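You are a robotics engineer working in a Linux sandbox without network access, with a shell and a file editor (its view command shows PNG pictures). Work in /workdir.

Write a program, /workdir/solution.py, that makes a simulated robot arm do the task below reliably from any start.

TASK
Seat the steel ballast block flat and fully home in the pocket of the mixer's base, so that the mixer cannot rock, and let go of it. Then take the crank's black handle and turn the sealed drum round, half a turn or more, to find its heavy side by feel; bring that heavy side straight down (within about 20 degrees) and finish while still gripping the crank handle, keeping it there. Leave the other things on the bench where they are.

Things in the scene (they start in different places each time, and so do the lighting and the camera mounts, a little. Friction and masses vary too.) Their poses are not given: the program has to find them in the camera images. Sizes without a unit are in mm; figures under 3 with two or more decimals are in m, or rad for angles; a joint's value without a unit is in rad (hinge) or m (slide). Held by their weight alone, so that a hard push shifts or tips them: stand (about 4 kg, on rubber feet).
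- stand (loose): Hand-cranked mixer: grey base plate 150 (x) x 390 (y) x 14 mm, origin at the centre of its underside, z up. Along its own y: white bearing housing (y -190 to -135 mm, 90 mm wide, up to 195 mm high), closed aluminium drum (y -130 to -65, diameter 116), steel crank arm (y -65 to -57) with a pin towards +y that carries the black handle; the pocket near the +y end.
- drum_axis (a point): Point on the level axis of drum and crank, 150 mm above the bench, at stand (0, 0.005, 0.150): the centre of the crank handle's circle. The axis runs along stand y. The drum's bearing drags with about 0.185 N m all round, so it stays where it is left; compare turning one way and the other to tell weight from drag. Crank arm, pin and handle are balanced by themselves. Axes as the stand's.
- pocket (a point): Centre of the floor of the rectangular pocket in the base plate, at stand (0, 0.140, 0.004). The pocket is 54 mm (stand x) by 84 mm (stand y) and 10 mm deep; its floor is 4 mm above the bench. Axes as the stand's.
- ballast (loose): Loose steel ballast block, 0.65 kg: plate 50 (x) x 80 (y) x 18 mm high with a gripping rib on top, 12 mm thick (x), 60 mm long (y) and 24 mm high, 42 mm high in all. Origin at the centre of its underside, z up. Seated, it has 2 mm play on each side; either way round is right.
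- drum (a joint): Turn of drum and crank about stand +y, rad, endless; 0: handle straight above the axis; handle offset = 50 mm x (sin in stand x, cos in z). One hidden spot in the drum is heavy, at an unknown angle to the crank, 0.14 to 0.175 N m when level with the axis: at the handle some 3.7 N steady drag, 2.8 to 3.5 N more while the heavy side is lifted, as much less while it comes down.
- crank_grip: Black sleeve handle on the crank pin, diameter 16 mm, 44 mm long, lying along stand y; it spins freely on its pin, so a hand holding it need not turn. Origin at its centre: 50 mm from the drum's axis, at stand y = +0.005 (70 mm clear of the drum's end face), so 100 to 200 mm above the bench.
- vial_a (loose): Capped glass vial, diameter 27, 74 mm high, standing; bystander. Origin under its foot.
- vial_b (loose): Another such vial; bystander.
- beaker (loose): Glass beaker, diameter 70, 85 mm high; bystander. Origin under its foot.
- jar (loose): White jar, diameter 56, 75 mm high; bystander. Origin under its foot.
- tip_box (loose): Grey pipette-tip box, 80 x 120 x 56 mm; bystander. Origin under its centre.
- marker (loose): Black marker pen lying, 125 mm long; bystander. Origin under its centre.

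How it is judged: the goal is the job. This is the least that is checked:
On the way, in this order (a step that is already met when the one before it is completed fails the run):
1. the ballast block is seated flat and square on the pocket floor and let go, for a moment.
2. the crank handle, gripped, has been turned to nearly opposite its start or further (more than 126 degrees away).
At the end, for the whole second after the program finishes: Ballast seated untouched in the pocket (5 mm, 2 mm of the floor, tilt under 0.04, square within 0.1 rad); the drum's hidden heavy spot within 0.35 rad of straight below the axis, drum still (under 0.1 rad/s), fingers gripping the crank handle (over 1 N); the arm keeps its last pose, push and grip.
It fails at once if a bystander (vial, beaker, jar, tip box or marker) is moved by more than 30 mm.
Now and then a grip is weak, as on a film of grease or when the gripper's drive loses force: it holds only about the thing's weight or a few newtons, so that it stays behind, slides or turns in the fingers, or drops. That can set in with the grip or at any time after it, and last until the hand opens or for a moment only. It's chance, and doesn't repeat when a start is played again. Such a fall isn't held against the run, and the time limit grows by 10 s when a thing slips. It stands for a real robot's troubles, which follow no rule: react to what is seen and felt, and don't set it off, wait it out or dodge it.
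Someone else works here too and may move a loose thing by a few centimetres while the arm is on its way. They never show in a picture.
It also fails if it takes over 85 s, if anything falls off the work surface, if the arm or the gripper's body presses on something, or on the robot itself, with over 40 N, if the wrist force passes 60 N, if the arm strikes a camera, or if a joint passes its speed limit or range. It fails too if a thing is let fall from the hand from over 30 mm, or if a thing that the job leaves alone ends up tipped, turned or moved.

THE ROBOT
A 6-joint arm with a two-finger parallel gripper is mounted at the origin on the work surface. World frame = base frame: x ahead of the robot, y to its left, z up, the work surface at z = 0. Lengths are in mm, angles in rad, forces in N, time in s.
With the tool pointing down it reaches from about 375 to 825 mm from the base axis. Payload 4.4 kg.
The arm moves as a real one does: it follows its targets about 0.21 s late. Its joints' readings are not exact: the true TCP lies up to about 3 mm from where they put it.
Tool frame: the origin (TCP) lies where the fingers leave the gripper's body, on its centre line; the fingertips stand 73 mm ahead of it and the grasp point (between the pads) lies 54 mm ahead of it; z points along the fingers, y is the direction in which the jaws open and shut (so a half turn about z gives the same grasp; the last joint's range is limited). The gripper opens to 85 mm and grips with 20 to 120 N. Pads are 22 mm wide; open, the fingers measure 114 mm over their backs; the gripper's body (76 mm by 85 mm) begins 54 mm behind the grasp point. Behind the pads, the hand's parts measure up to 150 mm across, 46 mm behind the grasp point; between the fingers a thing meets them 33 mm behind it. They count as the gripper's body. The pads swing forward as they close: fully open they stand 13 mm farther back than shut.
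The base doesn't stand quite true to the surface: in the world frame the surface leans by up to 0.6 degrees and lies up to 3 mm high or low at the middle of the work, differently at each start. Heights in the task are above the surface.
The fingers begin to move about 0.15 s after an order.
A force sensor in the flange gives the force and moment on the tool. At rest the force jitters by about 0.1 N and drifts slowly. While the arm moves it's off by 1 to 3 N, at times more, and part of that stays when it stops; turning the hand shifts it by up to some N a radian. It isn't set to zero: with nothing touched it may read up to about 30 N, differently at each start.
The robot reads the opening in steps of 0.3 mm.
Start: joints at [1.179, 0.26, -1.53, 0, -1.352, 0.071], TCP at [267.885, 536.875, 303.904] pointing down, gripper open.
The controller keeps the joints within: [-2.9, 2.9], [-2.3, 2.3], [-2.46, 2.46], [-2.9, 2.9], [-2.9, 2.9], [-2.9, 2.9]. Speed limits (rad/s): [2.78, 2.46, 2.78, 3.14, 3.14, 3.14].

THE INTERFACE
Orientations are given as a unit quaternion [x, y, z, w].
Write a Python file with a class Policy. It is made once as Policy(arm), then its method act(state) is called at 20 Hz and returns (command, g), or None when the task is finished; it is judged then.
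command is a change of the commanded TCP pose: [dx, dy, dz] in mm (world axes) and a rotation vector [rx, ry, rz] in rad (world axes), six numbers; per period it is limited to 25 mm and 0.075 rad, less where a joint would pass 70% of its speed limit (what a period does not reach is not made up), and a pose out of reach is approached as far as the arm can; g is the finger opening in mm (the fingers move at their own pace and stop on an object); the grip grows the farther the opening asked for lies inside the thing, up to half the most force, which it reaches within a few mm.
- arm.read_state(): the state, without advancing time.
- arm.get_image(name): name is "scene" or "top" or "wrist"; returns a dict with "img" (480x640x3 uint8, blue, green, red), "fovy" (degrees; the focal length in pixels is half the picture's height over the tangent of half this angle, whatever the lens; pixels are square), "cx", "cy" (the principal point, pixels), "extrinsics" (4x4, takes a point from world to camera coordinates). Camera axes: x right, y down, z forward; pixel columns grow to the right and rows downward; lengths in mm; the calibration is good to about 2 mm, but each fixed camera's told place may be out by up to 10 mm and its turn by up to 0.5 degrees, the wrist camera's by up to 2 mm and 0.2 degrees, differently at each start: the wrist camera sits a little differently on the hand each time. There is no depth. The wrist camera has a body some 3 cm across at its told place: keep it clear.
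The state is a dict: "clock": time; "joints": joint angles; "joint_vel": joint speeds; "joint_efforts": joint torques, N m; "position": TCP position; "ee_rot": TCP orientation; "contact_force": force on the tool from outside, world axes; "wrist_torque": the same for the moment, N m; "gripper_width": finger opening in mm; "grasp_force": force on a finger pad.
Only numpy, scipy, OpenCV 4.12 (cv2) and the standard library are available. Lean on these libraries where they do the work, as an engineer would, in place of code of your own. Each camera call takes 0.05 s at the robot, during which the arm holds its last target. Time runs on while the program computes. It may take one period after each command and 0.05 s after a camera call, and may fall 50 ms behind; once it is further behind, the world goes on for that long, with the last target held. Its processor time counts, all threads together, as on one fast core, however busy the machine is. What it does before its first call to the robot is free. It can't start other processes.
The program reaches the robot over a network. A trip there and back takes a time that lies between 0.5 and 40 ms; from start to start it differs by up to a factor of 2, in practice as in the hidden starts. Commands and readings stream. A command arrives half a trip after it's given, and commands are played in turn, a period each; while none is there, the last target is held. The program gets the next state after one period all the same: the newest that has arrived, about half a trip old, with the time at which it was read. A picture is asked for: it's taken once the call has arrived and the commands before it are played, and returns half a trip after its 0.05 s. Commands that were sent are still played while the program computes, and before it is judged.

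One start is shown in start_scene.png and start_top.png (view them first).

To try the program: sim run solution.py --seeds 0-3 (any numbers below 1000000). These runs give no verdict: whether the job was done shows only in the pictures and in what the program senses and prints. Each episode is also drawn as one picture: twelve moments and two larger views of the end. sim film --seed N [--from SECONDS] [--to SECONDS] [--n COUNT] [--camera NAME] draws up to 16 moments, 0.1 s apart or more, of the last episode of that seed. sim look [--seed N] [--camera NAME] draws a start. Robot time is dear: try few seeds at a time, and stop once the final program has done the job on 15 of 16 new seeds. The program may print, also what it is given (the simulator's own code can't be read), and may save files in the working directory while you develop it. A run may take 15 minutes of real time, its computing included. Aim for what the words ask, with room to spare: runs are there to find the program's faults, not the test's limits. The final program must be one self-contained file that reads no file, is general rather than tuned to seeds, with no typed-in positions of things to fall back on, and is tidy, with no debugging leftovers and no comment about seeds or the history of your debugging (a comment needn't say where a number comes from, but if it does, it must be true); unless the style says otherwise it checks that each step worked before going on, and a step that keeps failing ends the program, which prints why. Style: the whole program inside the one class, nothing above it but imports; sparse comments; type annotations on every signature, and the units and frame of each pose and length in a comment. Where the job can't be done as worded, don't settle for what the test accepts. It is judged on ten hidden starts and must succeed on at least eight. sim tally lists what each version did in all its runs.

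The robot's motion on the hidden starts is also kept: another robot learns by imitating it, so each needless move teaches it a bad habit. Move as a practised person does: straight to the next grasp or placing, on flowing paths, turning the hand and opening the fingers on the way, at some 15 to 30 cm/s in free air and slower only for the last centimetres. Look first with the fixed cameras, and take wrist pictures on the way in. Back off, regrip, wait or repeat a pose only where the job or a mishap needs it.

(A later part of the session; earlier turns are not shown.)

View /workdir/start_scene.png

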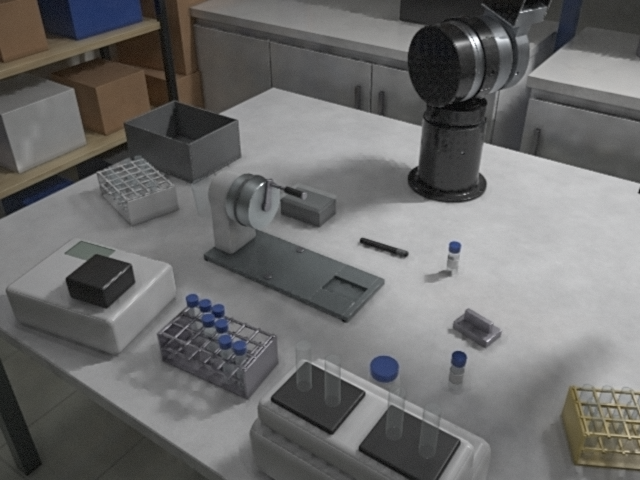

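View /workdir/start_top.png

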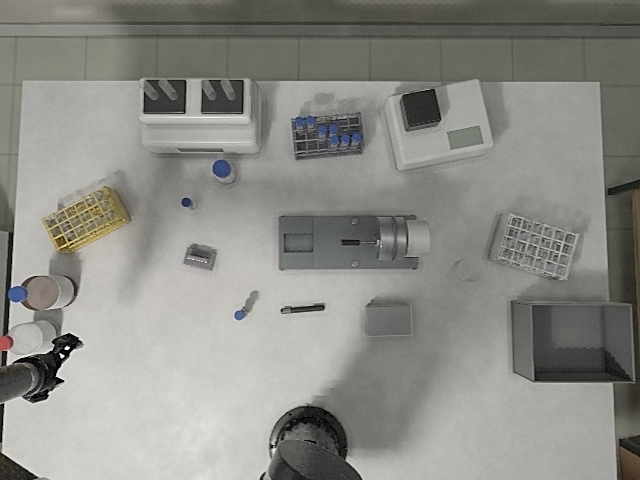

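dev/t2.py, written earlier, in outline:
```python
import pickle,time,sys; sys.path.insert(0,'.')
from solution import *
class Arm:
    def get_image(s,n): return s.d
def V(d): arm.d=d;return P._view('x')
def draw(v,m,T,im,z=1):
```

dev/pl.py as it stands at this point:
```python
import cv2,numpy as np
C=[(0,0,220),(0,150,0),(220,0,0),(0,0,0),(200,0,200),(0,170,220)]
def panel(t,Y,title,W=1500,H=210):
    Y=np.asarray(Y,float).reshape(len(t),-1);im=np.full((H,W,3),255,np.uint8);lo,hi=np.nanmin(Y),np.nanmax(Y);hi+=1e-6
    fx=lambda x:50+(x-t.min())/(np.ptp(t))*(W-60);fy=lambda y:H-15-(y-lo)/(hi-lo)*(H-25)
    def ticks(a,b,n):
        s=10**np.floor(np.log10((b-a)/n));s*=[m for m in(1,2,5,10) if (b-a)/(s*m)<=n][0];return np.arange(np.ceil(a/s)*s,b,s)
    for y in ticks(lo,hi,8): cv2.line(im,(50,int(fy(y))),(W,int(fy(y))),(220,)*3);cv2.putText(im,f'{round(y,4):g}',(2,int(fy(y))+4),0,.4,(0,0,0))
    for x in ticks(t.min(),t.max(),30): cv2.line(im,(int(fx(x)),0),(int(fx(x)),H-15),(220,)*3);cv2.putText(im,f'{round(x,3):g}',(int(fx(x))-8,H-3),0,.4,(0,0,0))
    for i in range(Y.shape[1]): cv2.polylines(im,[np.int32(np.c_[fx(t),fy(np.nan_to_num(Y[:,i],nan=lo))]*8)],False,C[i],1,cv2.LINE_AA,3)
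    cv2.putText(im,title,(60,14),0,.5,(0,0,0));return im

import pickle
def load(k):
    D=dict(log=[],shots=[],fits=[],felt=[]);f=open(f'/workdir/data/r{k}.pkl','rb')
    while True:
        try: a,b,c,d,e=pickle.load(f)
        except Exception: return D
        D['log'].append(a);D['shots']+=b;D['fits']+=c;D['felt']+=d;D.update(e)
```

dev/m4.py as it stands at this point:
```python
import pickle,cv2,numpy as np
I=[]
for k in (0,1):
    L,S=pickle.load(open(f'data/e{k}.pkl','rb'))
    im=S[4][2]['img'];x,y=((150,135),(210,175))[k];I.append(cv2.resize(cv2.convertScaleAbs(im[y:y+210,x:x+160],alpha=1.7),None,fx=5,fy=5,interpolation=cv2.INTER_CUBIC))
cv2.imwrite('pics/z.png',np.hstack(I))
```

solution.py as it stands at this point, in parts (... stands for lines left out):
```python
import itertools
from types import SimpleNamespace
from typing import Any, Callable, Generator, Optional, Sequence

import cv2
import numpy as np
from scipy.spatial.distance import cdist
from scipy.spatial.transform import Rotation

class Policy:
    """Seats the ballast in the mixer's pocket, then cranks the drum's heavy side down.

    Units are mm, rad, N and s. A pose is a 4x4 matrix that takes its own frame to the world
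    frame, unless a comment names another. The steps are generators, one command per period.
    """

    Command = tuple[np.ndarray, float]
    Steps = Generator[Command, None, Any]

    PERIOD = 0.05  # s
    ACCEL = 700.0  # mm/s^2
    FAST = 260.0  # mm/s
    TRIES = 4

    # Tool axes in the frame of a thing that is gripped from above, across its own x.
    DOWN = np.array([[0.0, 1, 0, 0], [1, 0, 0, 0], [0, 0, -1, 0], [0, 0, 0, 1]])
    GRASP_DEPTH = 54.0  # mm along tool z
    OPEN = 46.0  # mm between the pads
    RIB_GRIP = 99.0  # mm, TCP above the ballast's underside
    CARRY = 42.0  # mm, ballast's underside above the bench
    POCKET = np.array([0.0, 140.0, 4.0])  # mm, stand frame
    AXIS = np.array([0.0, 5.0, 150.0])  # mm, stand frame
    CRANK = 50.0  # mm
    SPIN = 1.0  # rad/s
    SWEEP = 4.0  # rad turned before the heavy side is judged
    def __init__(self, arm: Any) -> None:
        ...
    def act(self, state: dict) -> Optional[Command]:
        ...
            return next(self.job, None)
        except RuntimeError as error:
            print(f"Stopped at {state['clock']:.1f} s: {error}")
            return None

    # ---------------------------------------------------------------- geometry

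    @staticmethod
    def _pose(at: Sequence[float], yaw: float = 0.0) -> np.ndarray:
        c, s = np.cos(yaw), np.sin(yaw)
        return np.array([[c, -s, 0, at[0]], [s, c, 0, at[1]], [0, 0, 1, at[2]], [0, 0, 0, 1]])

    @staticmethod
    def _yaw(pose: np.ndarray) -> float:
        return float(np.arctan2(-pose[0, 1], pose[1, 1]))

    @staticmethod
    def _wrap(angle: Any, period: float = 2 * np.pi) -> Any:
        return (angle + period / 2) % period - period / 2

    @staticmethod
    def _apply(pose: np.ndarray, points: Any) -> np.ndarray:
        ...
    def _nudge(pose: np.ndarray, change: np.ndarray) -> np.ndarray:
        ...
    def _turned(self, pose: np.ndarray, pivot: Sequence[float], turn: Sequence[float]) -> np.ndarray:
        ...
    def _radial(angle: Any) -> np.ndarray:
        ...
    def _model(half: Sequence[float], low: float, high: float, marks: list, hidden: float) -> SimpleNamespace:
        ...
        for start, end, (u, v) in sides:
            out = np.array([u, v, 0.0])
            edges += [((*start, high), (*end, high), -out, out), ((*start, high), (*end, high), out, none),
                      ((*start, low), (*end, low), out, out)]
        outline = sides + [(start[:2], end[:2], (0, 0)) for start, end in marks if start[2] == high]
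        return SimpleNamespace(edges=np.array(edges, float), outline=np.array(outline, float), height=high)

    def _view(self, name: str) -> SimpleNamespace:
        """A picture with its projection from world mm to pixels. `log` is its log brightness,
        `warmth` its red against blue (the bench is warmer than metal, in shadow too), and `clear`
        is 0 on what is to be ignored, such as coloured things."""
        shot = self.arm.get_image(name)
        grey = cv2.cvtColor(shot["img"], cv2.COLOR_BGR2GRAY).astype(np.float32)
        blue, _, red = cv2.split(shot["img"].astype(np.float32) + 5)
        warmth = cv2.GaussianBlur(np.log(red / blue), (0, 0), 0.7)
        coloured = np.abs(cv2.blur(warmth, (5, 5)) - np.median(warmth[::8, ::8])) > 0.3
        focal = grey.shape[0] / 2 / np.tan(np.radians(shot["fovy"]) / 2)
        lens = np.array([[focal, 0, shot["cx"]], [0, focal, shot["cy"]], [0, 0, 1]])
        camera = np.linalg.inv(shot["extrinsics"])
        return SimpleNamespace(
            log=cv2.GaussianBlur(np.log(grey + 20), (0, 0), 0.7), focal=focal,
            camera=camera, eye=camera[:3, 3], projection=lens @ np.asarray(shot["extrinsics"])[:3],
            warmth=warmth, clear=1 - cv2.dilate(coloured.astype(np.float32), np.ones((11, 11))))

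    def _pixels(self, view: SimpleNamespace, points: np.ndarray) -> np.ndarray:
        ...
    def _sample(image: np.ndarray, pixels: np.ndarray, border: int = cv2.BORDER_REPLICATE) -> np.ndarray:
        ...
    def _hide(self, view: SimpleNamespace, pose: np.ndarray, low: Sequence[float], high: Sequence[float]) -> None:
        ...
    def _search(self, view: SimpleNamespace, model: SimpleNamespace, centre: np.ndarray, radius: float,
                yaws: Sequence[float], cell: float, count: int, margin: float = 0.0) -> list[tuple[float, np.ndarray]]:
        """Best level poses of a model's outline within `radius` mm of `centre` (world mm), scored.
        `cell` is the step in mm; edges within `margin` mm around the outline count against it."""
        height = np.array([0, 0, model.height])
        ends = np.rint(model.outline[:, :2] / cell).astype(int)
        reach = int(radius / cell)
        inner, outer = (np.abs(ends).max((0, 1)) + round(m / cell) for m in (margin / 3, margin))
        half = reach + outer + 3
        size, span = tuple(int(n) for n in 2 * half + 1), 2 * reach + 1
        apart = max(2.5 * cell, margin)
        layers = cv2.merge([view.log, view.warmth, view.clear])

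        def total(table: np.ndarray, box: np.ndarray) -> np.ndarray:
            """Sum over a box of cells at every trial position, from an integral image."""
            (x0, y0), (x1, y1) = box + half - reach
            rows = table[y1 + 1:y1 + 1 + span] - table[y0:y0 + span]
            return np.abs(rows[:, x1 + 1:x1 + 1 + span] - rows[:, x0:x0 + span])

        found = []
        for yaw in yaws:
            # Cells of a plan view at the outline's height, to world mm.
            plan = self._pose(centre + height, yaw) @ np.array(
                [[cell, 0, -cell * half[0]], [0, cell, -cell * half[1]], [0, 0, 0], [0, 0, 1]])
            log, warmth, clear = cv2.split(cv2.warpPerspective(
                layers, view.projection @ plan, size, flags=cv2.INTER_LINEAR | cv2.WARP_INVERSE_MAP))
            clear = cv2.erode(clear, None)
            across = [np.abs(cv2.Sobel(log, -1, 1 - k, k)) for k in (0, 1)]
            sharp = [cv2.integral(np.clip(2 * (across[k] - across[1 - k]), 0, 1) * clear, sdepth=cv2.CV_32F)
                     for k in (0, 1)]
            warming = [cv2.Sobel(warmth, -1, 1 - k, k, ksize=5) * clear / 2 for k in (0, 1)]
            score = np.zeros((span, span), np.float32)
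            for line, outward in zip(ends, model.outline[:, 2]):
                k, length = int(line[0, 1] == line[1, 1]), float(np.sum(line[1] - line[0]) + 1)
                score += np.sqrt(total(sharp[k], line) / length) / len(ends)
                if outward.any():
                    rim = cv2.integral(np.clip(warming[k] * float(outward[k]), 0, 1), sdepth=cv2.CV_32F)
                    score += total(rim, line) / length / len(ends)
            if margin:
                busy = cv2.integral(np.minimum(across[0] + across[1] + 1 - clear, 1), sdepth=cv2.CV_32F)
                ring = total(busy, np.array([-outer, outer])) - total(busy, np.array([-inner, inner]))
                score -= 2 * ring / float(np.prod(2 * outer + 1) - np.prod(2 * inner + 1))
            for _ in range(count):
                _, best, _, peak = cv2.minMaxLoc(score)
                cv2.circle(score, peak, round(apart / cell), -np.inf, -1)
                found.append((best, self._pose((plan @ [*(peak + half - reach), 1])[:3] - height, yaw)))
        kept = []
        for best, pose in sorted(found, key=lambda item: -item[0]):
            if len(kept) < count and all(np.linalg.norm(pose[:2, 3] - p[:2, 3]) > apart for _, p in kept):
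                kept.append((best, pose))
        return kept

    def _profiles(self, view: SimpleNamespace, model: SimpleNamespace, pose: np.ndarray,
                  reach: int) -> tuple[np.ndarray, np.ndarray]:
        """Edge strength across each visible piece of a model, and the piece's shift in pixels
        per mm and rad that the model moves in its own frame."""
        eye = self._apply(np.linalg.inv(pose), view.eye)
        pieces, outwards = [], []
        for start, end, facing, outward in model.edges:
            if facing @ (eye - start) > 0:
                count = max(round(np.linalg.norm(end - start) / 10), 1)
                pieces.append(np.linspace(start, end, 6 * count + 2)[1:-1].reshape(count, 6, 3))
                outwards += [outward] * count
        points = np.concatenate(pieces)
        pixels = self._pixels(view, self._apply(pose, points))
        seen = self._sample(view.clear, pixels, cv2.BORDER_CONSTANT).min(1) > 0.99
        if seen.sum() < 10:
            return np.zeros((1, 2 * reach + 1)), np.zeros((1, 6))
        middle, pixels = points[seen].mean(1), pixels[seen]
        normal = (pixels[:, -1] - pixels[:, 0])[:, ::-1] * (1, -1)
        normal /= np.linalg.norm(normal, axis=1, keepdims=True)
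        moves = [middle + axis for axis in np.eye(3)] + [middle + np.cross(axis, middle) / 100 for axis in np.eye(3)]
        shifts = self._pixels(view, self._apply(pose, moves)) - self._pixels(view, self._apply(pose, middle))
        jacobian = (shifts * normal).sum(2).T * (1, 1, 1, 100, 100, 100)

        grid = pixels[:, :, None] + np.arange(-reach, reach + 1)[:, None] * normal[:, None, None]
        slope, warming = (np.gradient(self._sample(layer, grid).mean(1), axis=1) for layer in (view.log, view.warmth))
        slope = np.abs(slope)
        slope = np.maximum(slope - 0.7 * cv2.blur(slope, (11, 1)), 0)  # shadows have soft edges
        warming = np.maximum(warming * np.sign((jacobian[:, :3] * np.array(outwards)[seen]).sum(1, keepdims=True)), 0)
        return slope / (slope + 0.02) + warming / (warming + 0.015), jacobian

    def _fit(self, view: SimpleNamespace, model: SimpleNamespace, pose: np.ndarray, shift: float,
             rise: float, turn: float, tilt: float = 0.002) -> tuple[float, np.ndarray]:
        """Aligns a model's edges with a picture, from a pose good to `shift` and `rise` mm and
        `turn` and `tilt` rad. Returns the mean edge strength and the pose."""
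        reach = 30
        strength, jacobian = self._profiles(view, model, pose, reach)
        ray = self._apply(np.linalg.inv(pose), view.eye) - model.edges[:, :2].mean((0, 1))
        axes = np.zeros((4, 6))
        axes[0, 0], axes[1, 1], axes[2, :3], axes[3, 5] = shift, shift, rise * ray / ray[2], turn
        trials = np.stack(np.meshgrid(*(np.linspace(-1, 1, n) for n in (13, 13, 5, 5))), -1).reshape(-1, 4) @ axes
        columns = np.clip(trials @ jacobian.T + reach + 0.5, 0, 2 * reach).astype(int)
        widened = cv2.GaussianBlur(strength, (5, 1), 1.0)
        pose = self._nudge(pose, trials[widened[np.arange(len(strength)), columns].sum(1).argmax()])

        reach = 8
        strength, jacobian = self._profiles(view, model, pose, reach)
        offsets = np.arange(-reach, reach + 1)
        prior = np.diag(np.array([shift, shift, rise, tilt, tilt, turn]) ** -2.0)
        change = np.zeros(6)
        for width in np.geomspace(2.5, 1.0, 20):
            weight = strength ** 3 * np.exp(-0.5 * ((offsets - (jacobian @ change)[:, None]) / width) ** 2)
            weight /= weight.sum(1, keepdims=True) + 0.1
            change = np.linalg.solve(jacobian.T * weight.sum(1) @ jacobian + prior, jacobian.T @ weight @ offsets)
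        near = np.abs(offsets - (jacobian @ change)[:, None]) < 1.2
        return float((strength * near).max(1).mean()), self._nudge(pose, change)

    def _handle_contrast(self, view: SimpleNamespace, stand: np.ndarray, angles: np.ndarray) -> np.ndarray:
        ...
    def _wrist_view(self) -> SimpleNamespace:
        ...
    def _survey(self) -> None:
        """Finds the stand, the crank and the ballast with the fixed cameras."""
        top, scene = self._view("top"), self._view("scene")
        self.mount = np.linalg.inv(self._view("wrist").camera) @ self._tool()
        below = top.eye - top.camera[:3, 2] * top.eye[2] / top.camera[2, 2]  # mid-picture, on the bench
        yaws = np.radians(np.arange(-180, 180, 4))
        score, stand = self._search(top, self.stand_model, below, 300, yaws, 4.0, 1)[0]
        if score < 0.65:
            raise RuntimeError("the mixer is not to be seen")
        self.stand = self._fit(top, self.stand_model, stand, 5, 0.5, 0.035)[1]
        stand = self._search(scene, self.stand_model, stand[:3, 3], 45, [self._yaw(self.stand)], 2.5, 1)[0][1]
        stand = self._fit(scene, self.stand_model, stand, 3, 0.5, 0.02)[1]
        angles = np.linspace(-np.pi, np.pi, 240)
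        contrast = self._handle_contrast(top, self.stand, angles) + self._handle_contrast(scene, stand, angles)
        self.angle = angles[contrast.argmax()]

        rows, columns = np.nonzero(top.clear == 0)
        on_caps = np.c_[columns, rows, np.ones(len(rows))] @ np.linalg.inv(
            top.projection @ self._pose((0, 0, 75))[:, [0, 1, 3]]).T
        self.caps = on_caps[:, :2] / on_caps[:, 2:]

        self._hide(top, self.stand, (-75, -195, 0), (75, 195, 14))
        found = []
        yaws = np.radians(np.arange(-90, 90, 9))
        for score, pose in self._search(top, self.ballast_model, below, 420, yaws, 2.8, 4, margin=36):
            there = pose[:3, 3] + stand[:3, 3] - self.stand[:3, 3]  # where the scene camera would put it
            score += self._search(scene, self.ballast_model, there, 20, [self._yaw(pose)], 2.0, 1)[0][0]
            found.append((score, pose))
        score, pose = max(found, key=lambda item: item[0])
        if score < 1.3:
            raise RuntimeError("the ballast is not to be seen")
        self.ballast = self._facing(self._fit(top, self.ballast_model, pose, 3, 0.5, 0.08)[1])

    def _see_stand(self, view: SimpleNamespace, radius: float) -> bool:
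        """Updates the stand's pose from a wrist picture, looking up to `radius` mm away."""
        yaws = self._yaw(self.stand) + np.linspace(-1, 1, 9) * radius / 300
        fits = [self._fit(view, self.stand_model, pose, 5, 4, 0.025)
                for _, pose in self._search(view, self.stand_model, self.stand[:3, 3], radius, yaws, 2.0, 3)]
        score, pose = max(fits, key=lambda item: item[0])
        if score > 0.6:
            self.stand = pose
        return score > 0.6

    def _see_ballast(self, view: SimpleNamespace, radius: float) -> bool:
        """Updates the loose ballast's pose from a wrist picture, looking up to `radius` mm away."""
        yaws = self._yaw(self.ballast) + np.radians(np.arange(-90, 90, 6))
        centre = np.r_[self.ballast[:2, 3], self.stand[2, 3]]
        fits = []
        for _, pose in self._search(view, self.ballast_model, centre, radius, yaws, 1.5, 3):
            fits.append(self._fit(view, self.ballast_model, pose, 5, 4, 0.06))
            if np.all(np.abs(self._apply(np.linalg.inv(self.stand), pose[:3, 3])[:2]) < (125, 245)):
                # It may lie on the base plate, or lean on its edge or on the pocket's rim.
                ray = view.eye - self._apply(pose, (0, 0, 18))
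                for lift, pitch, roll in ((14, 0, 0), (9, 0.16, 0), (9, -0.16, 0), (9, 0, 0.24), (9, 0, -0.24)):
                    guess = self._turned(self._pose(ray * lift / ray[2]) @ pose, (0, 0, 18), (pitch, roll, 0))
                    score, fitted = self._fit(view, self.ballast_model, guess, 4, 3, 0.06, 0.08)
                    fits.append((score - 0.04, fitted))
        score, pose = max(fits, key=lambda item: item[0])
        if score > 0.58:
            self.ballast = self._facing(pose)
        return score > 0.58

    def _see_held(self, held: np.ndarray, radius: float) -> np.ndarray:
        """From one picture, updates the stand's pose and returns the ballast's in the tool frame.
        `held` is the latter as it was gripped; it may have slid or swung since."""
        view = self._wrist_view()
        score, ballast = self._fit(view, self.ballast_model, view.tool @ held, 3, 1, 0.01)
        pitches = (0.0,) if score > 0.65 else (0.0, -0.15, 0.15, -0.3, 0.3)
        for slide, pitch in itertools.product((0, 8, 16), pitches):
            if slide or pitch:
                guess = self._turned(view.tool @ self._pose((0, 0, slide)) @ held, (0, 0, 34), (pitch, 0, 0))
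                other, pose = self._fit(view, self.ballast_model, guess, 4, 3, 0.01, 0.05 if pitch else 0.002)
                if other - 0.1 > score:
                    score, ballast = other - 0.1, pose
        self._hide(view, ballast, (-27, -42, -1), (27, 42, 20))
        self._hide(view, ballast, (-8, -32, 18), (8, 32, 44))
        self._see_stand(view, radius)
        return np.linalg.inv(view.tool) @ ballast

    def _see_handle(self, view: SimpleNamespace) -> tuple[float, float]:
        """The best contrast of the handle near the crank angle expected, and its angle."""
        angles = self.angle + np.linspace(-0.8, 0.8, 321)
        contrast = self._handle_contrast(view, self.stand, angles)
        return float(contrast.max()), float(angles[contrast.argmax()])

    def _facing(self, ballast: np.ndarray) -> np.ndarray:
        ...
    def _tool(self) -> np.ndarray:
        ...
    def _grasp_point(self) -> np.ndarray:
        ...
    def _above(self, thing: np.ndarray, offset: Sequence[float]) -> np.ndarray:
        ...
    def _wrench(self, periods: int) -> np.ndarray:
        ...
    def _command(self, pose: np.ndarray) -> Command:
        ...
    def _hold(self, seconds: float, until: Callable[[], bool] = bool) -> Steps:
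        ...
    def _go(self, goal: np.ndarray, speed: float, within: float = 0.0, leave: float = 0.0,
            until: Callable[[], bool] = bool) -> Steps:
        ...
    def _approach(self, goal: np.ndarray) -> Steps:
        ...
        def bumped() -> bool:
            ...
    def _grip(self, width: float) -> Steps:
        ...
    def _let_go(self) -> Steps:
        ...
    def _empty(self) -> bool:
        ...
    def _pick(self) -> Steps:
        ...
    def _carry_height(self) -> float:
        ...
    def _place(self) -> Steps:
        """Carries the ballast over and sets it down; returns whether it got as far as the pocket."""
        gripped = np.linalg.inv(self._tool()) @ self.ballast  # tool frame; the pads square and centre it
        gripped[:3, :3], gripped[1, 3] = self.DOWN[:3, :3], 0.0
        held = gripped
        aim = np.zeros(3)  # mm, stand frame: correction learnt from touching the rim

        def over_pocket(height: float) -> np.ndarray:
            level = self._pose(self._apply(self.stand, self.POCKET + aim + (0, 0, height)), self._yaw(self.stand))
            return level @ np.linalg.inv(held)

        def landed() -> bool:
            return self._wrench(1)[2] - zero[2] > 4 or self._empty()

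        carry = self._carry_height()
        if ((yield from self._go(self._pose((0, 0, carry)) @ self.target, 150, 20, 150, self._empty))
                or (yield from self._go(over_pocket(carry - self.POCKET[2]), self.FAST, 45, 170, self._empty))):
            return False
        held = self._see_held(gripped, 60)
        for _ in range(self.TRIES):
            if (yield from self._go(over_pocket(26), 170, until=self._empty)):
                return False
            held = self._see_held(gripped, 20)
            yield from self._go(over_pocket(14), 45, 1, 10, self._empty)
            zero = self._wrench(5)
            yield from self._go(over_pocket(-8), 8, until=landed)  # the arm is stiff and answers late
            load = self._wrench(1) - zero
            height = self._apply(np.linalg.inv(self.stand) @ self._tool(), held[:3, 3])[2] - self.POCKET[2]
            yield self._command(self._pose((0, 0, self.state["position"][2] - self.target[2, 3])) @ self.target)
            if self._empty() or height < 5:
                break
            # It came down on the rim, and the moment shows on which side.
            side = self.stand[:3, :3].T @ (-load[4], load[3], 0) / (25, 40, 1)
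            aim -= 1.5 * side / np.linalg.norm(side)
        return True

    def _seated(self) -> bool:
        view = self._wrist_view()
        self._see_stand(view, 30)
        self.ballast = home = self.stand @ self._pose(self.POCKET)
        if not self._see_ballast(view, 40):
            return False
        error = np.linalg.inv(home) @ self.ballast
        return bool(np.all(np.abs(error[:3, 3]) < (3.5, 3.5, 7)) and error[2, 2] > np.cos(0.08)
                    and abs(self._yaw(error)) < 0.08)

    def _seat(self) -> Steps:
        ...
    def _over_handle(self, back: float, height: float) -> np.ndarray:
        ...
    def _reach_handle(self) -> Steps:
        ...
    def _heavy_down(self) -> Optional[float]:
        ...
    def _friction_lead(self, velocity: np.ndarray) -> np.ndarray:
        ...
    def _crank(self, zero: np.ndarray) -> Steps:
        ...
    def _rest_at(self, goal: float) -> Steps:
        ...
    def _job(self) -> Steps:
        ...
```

```bash
cd /workdir; python3 - <<'E'
s=open('solution.py').read()
def rep(a,b):
    global s
    assert a in s,a
    s=s.replace(a,b)
rep("np.clip(2 * (across[k] - across[1 - k]), 0, 1) * clear, sdepth","np.clip(2 * (across[k] - across[1 - k]), 0, 1) * clear + unknown, sdepth")
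rep("            clear = cv2.erode(clear, None)\n","            clear = cv2.erode(clear, None)\n            unknown = 0.2 * (1 - clear)\n")
rep("np.clip(warming[k] * float(outward[k]), 0, 1), sdepth","np.clip(warming[k] * float(outward[k]), 0, 1) + unknown, sdepth")
rep("reach: int) -> tuple[np.ndarray, np.ndarray]:","reach: int) -> tuple[np.ndarray, np.ndarray, np.ndarray]:")
rep('''"""Edge strength across each visible piece of a model, and the piece's shift in pixels
        per mm and rad that the model moves in its own frame."""''','''"""For each visible piece of a model's edges: the edge strength within `reach` pixels across it,
        its shift in pixels per mm and rad that the model moves in its own frame, and whether it is a mark."""''')
rep("pieces, outwards = [], []","pieces, kinds = [], []")
rep("outwards += [outward] * count","kinds += [(facing, outward)] * count")
rep("np.zeros((1, 2 * reach + 1)), np.zeros((1, 6))","np.zeros((1, 2 * reach + 1)), np.zeros((1, 6)), np.zeros(1, bool)")
rep("        middle, pixels = points[seen].mean(1), pixels[seen]\n","        middle, pixels, kinds = points[seen].mean(1), pixels[seen], np.array(kinds)[seen]\n")
rep("np.array(outwards)[seen]","kinds[:, 1]")
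rep("warming / (warming + 0.015), jacobian","warming / (warming + 0.015), jacobian, kinds[:, 0, 2] > 0")
rep("        reach = 30\n        strength, jacobian =","        reach = 30\n        strength, jacobian, _ =")
rep("        reach = 8\n        strength, jacobian =","        reach = 8\n        strength, jacobian, marks =")
rep("        return float((strength * near).max(1).mean()), self._nudge(pose, change)","""        support = (strength * near).max(1)
        score = np.sqrt(np.prod([support[part].sum() / (part.sum() + 1) for part in (marks, ~marks)]))
        return float(score), self._nudge(pose, change)""")
rep("Returns the mean edge strength and the pose.","Returns the pose after its score, which needs both sides and marks to show.")
a=s.index("    def _see_stand");b=s.index("    def _see_handle")
s=s[:a]+'''    def _see_stand(self, view: SimpleNamespace, radius: float) -> bool:
        """Updates the stand's pose from a wrist picture, looking up to `radius` mm away."""
        yaws = self._yaw(self.stand) + np.linspace(-1, 1, 9) * radius / 300
        guesses = [pose for _, pose in self._search(view, self.stand_model, self.stand[:3, 3], radius, yaws, 2.0, 3)]
        score, pose = self._best(self._fit(view, self.stand_model, pose, 5, 4, 0.025) for pose in guesses)
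        if score > self.SEEN:
            self.stand = pose
        return score > self.SEEN

    def _see_ballast(self, view: SimpleNamespace, radius: float) -> bool:
        """Updates the loose ballast's pose from a wrist picture, looking up to `radius` mm away."""
        by_stand = np.all(np.abs(self._apply(np.linalg.inv(self.stand), self.ballast[:3, 3])[:2]) < (150, 280))
        rests = [(0, 0, 0)]  # lift in mm, pitch, roll
        if by_stand:
            # It may lie on the base plate or lean on an edge. The plate is as cold in colour,
            # and its own edges form rectangles of the ballast's size.
            rests += [(14, 0, 0), (9, 0.16, 0), (9, -0.16, 0), (9, 0, 0.24), (9, 0, -0.24)]
            view.warmth[:] = 0
            for low, high in (((-76, -195), (-74, 196)), ((74, -195), (76, 196)), ((-76, 194), (76, 196))):
                self._hide(view, self.stand, (*low, 2), (*high, 14))
        yaws = self._yaw(self.ballast) + np.radians(np.arange(-90, 90, 6))
        centre = np.r_[self.ballast[:2, 3], self.stand[2, 3]]
        fits = []
        for _, pose in self._search(view, self.ballast_model, centre, radius, yaws, 1.5, 6 if by_stand else 3):
            ray = view.eye - self._apply(pose, (0, 0, 18))
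            for lift, pitch, roll in rests:
                guess = self._turned(self._pose(ray * lift / ray[2]) @ pose, (0, 0, 18), (pitch, roll, 0))
                fits.append(self._fit(view, self.ballast_model, guess, 5, 4, 0.06, 0.08 if pitch or roll else 0.002))
        score, pose = self._best(fits)
        if score > self.SEEN:
            self.ballast = self._facing(pose)
        return score > self.SEEN

    def _see_held(self, view: SimpleNamespace, held: np.ndarray, shift: float) -> np.ndarray:
        """The gripped ballast's pose in the tool frame, expected within `shift` mm of `held` unless
        it has slid or swung. Masks it out of the picture."""
        score, ballast = self._fit(view, self.ballast_model, view.tool @ held, shift, 0.7, 0.01)
        pitches = (0.0,) if score > self.SEEN else (0.0, -0.15, 0.15, -0.3, 0.3)
        fits = [(score + 0.15, ballast)]
        for slide, pitch in list(itertools.product((0, 8, 16), pitches))[1:]:
            guess = self._turned(view.tool @ self._pose((0, 0, slide)) @ held, (0, 0, 34), (pitch, 0, 0))
            fits.append(self._fit(view, self.ballast_model, guess, 3, 3, 0.01, 0.05 if pitch else 0.002))
        ballast = self._best(fits)[1]
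        self._hide(view, ballast, (-27, -42, -1), (27, 42, 20))
        self._hide(view, ballast, (-8, -32, 18), (8, 32, 44))
        return np.linalg.inv(view.tool) @ ballast

'''+s[b:]
rep("    def _view(self, name","""    @staticmethod
    def _best(fits: Iterable[Fit]) -> Fit:
        return max(fits, key=lambda fit: fit[0])

    def _view(self, name""")
rep("max(found, key=lambda item: item[0])","self._best(found)")
rep("Generator, Optional","Generator, Iterable, Optional")
rep("    Steps = Generator[Command, None, Any]\n","    Steps = Generator[Command, None, Any]\n    Fit = tuple[float, np.ndarray]  # score, pose\n")
rep("list[tuple[float, np.ndarray]]:","list[Fit]:");rep("0.002) -> tuple[float, np.ndarray]:","0.002) -> Fit:")
rep("    TRIES = 4\n","    TRIES = 4\n    SEEN = 0.5  # least score of a fit to a wrist picture\n")
rep("self.FAST, 45, 170, self._empty","self.FAST, 35, 150, self._empty")
rep('''        held = self._see_held(gripped, 60)
''','''        view = self._wrist_view()
        held = self._see_held(view, held, 3)
        self._see_stand(view, 60)
''')
rep('''            held = self._see_held(gripped, 20)
''','''            view = self._wrist_view()
            held = self._see_held(view, held, 0.5)
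            if not self._see_stand(view, 50):
                raise RuntimeError("the pocket is not to be seen")
''')
rep('''        gripped = np.linalg.inv(self._tool()) @ self.ballast  # tool frame; the pads square and centre it
        gripped[:3, :3], gripped[1, 3] = self.DOWN[:3, :3], 0.0
        held = gripped
''','''        held = np.linalg.inv(self._tool()) @ self.ballast  # tool frame; the pads square and centre it
        held[:3, :3], held[1, 3] = self.DOWN[:3, :3], 0.0
''')
open('solution.py','w').write(s)
E
cat > dev/t5.py <<'E'
import sys,glob;sys.path.insert(0,'dev')
from t2 import *
from pl import load
fits=[];of=P._fit
def F(v,m,*a,**k):
    r=of(v,m,*a,**k);fits.append(r);return r
P._fit=F
def W(D,i):
    arm.d=D['shots'][i][2];P.state=D['shots'][i][3];fits.clear();return P._wrist_view()
def rel(T,S): return np.linalg.inv(S@P._pose(P.POCKET))@T
def sc(T):
    o=[f[0] for f in fits if np.linalg.norm(f[1][:2,3]-T[:2,3])>9];return f'{max(f[0] for f in fits):.2f}/{max(o,default=0):.2f}'
for k in map(int,sys.argv[1:]):
    D=load(k);P.mount=D['mount'];S=max([f[2] for f in D['fits'] if f[0]==7 and f[1]],key=lambda x:x[0])[1];B=max([f[2] for f in D['fits'] if f[0]==4 and not f[1]],key=lambda x:x[0])[1];print('==',k)
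    P.stand=S
    for i in (3,4):
        P.ballast=P._pose((15,-15,0))@B;r=P._see_ballast(W(D,i),90);print('  bench',r,sc(P.ballast),fmt(P.ballast))
    held=P.DOWN.copy();held[:3,3]=0,0,98.5
    for i,sh in ((5,3),(6,.5)):
        v=W(D,i);held=P._see_held(v,held,sh);a=np.array([f[0] for f in fits]);fits.clear();P.stand=P._pose((20,20,0))@S;r=P._see_stand(v,60);print('  held',a,held[:3,3],'stand',r,sc(P.stand),rel(P.stand@P._pose(P.POCKET),S)[:3,3])
    P.stand=S
    for i in [7]+([8,9,11,12] if k in(6,8) else []):
        P.ballast=S@P._pose(P.POCKET+(10,10,0));t=time.time();r=P._see_ballast(W(D,i),90 if i>7 else 40);print('  seated',r,sc(P.ballast),fmt(rel(P.ballast,S)),round(time.time()-t,2),'direct',(lambda r:(round(r[0],2),fmt(rel(r[1],S))))(of(W(D,i),P.ballast_model,S@P._pose(P.POCKET),3,2,.04)))
E
OMP_NUM_THREADS=1 python3 dev/t5.py 1 2 3 5 6 7 8 9
cat > dev/t6.py <<'E'
import sys;sys.path.insert(0,'dev')
from t2 import *
from pl import load,panel
I=[];O=[]
for k,i in ((7,8),(7,9),(7,11),(9,8),(9,9),(3,8)):
    D=load(k);v=V(D['shots'][i][2]);S=D['stand'];an=np.linspace(-np.pi,np.pi,1000);c=P._handle_contrast(v,S,an);a=an[c.argmax()];o=D['shots'][i][2]['img'].copy();print(k,i,a,c.max(),D['log'][-1]['angle'])
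    ce=P.AXIS+50*P._radial(a)
    for y in (-22,22):
        q=P._pixels(v,P._apply(S,ce+8*P._radial(np.linspace(0,6.28,30))+(0,y,0)));cv2.polylines(o,[np.int32(q*16)],True,(0,0,255),1,cv2.LINE_AA,4)
    I.append(cv2.resize(o[240:,140:460],None,fx=2,fy=2));O.append(panel(an,c,'',640,150))
cv2.imwrite('pics/z.png',np.vstack([np.hstack(I[:3]),np.hstack(O[:3]),np.hstack(I[3:]),np.hstack(O[3:])]))
E
python3 dev/t6.py
```

View /workdir/pics/z.png

```text
== 1
  bench True 0.88/0.00 [425.39 339.84  -3.14] yaw -0.467 tilt [0. 0.]
  bench True 0.74/0.00 [425.38 339.56  -4.  ] yaw -0.460 tilt [-0. -0.]
  held [0.52 0.58 0.41] [ 1.28 -0.42 97.28] stand True 0.72/0.00 [-2.18  1.79  3.35]
  held [0.59 0.4  0.46] [ 1.85  0.42 95.25] stand True 0.74/0.00 [-0.34 -0.51 -0.53]
  seated True 0.76/0.56 [0.67 2.01 5.7 ] yaw -0.003 tilt [0.02 0.07] 0.15 direct (0.89, '[-0.17  0.01  1.92] yaw 0.000 tilt [0. 0.]')
== 2
  bench True 0.84/0.00 [494.64 312.16  -1.14] yaw -0.450 tilt [ 0. -0.]
  bench True 0.84/0.00 [494.31 312.82  -1.69] yaw -0.455 tilt [-0. -0.]
  held [0.54 0.43 0.51] [ 2.15 -0.54 96.57] stand True 0.74/0.00 [ 0.47 -1.58 -2.03]
  held [0.59 0.42 0.45] [ 2.44 -0.42 95.42] stand True 0.79/0.00 [-0.09 -0.24  0.13]
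  seated True 0.79/0.65 [-0.28  1.07  1.51] yaw -0.012 tilt [0.   0.04] 0.15 direct (0.82, '[-0.54 -0.05 -0.1 ] yaw -0.008 tilt [-0.  0.]')
== 3
  bench True 0.72/0.00 [434.97 314.4    0.99] yaw -0.638 tilt [-0.  0.]
  bench True 0.80/0.00 [435.24 314.99   1.18] yaw -0.638 tilt [0. 0.]
  held [0.71 0.6  0.46] [ 1.04 -0.07 98.41] stand True 0.73/0.00 [-0.14 -0.07  1.68]
  held [0.66 0.68 0.5 ] [ 1.02  0.12 99.05] stand True 0.76/0.00 [ 0.4  -0.03  1.75]
  seated True 0.78/0.45 [0.78 1.81 1.51] yaw 0.004 tilt [0. 0.] 0.16 direct (0.84, '[0.85 1.72 1.22] yaw 0.004 tilt [0. 0.]')
== 5
  bench True 0.81/0.00 [537.08 334.16   1.04] yaw -0.239 tilt [ 0. -0.]
  bench True 0.86/0.00 [536.77 335.59   2.63] yaw -0.235 tilt [-0. -0.]
  held [0.41 0.43 0.   0.51 0.   0.34 0.37 0.53 0.52 0.09 0.51 0.35 0.39 0.5  0.5 ] [ 1.4  -0.02 98.89] stand True 0.67/0.00 [-0.61  0.77  0.29]
  held [0.46 0.38 0.53 0.55 0.   0.43 0.4  0.46 0.54 0.38 0.45 0.37 0.44 0.52 0.58] [ 1.5   0.24 97.73] stand True 0.75/0.00 [0.   0.13 0.68]
  seated True 0.79/0.63 [-0.24 -1.49 -0.24] yaw 0.011 tilt [0. 0.] 0.15 direct (0.87, '[-0.18 -1.54 -0.2 ] yaw 0.012 tilt [-0. -0.]')
== 6
  bench True 0.67/0.18 [488.44 351.32  -2.44] yaw 0.589 tilt [-0. -0.]
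  bench True 0.66/0.00 [487.83 352.28  -0.82] yaw 0.601 tilt [0. 0.]
  held [0.59 0.6  0.32] [-0.38  0.59 98.38] stand True 0.53/0.33 [-0.5   0.96 -1.73]
  held [0.56 0.56 0.22] [-0.55  0.7  99.18] stand True 0.74/0.00 [ 0.02  0.29 -1.01]
  seated True 0.77/0.49 [-0.28 -0.58 -1.11] yaw -0.002 tilt [-0.03 -0.03] 0.15 direct (0.74, '[ 0.23 -0.76 -1.28] yaw 0.003 tilt [-0. -0.]')
  seated True 0.80/0.30 [ 1.23  0.88 -0.9 ] yaw 0.001 tilt [-0.  0.] 0.17 direct (0.89, '[ 1.14  0.9  -0.85] yaw 0.000 tilt [-0. -0.]')
  seated True 0.72/0.25 [-0.77  2.59  0.02] yaw 0.005 tilt [-0.02  0.06] 0.16 direct (0.63, '[-0.25  0.73 -1.1 ] yaw -0.002 tilt [-0.  0.]')
  seated True 0.78/0.62 [-0.05  1.48  2.21] yaw -0.000 tilt [-0.  0.] 0.17 direct (0.81, '[-0.01  0.9   1.23] yaw 0.000 tilt [-0. -0.]')
  seated True 0.72/0.12 [-0.07  0.79 -2.09] yaw -0.007 tilt [0. 0.] 0.16 direct (0.73, '[-0.06  0.44 -2.37] yaw -0.006 tilt [ 0. -0.]')
== 7
  bench True 0.83/0.00 [532.58 325.69  -0.81] yaw -0.171 tilt [ 0. -0.]
  bench True 0.92/0.00 [532.07 327.06  -1.42] yaw -0.177 tilt [ 0. -0.]
  held [0.64 0.5  0.51] [ 1.4  -0.88 97.69] stand True 0.63/0.49 [-0.85  0.25 -1.23]
  held [0.62 0.68 0.52] [ 1.34 -0.89 97.64] stand True 0.75/0.00 [-0.48 -0.11 -1.13]
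  seated True 0.80/0.67 [-0.43 -0.08  2.68] yaw -0.002 tilt [0. 0.] 0.15 direct (0.88, '[-0.37  0.06  3.16] yaw -0.002 tilt [0. 0.]')
== 8
  bench True 0.58/0.00 [458.36 361.19   3.76] yaw 0.452 tilt [-0.  0.]
  bench True 0.84/0.00 [461.05 356.57   3.27] yaw 0.451 tilt [ 0. -0.]
  held [0.57 0.51 0.36] [ 1.28 -0.82 98.11] stand True 0.73/0.00 [-1.29  0.6   2.59]
  held [0.46 0.47 0.33 0.57 0.   0.   0.52 0.52 0.5  0.51 0.45 0.48 0.43 0.52 0.53] [ 1.23 -0.86 98.07] stand True 0.74/0.00 [-0.    0.16 -0.07]
  seated True 0.77/0.36 [-1.39  1.58 -0.43] yaw -0.002 tilt [0.01 0.04] 0.16 direct (0.8, '[-1.5   1.28  2.07] yaw 0.007 tilt [0. 0.]')
  seated True 0.80/0.25 [-1.25  0.2   3.57] yaw 0.008 tilt [-0.  0.] 0.18 direct (0.83, '[-1.28 -0.19  2.84] yaw 0.008 tilt [ 0. -0.]')
  seated True 0.66/0.50 [-1.37  1.04  2.14] yaw 0.007 tilt [-0.  0.] 0.15 direct (0.71, '[-1.29  1.09  2.35] yaw 0.008 tilt [ 0. -0.]')
  seated True 0.72/0.64 [-0.58  1.76  4.68] yaw 0.003 tilt [-0.  0.] 0.17 direct (0.73, '[-0.92  1.35  3.14] yaw 0.003 tilt [0. 0.]')
  seated True 0.64/0.52 [0.13 1.27 2.46] yaw 0.004 tilt [-0.  0.] 0.16 direct (0.65, '[-0.44  0.64  1.31] yaw 0.004 tilt [-0. -0.]')
== 9
  bench True 0.85/0.00 [483.85 292.18   5.94] yaw 0.489 tilt [-0. -0.]
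  bench True 0.89/0.00 [483.67 290.09   2.25] yaw 0.480 tilt [0. 0.]
  held [0.54 0.7  0.48] [-0.14 -1.79 98.81] stand True 0.70/0.00 [ 1.39 -1.71 -1.75]
  held [0.48 0.64 0.6  0.73 0.57 0.48 0.59 0.71 0.62 0.65 0.41 0.58 0.55 0.63 0.67] [-7.06 -1.19 94.49] stand True 0.75/0.00 [ 0.16 -0.08  0.29]
  seated True 0.81/0.56 [0.89 1.79 3.36] yaw 0.002 tilt [0.02 0.06] 0.16 direct (0.88, '[ 0.23 -0.72 -0.41] yaw 0.007 tilt [ 0. -0.]')
7 8 -0.4748553460380971 0.4475030202884227 3.300610062802983
7 9 -0.11635528346628865 0.5148087232955731 3.300610062802983
7 11 0.5817764173314428 0.5505470093339682 3.300610062802983
9 8 -0.009434212172942491 0.8591548353433609 1.378695087702995
9 9 1.411987088550367 0.5834915712475777 1.378695087702995
3 8 -0.5943553668953663 0.8645269796252251 42.81848673886411
```

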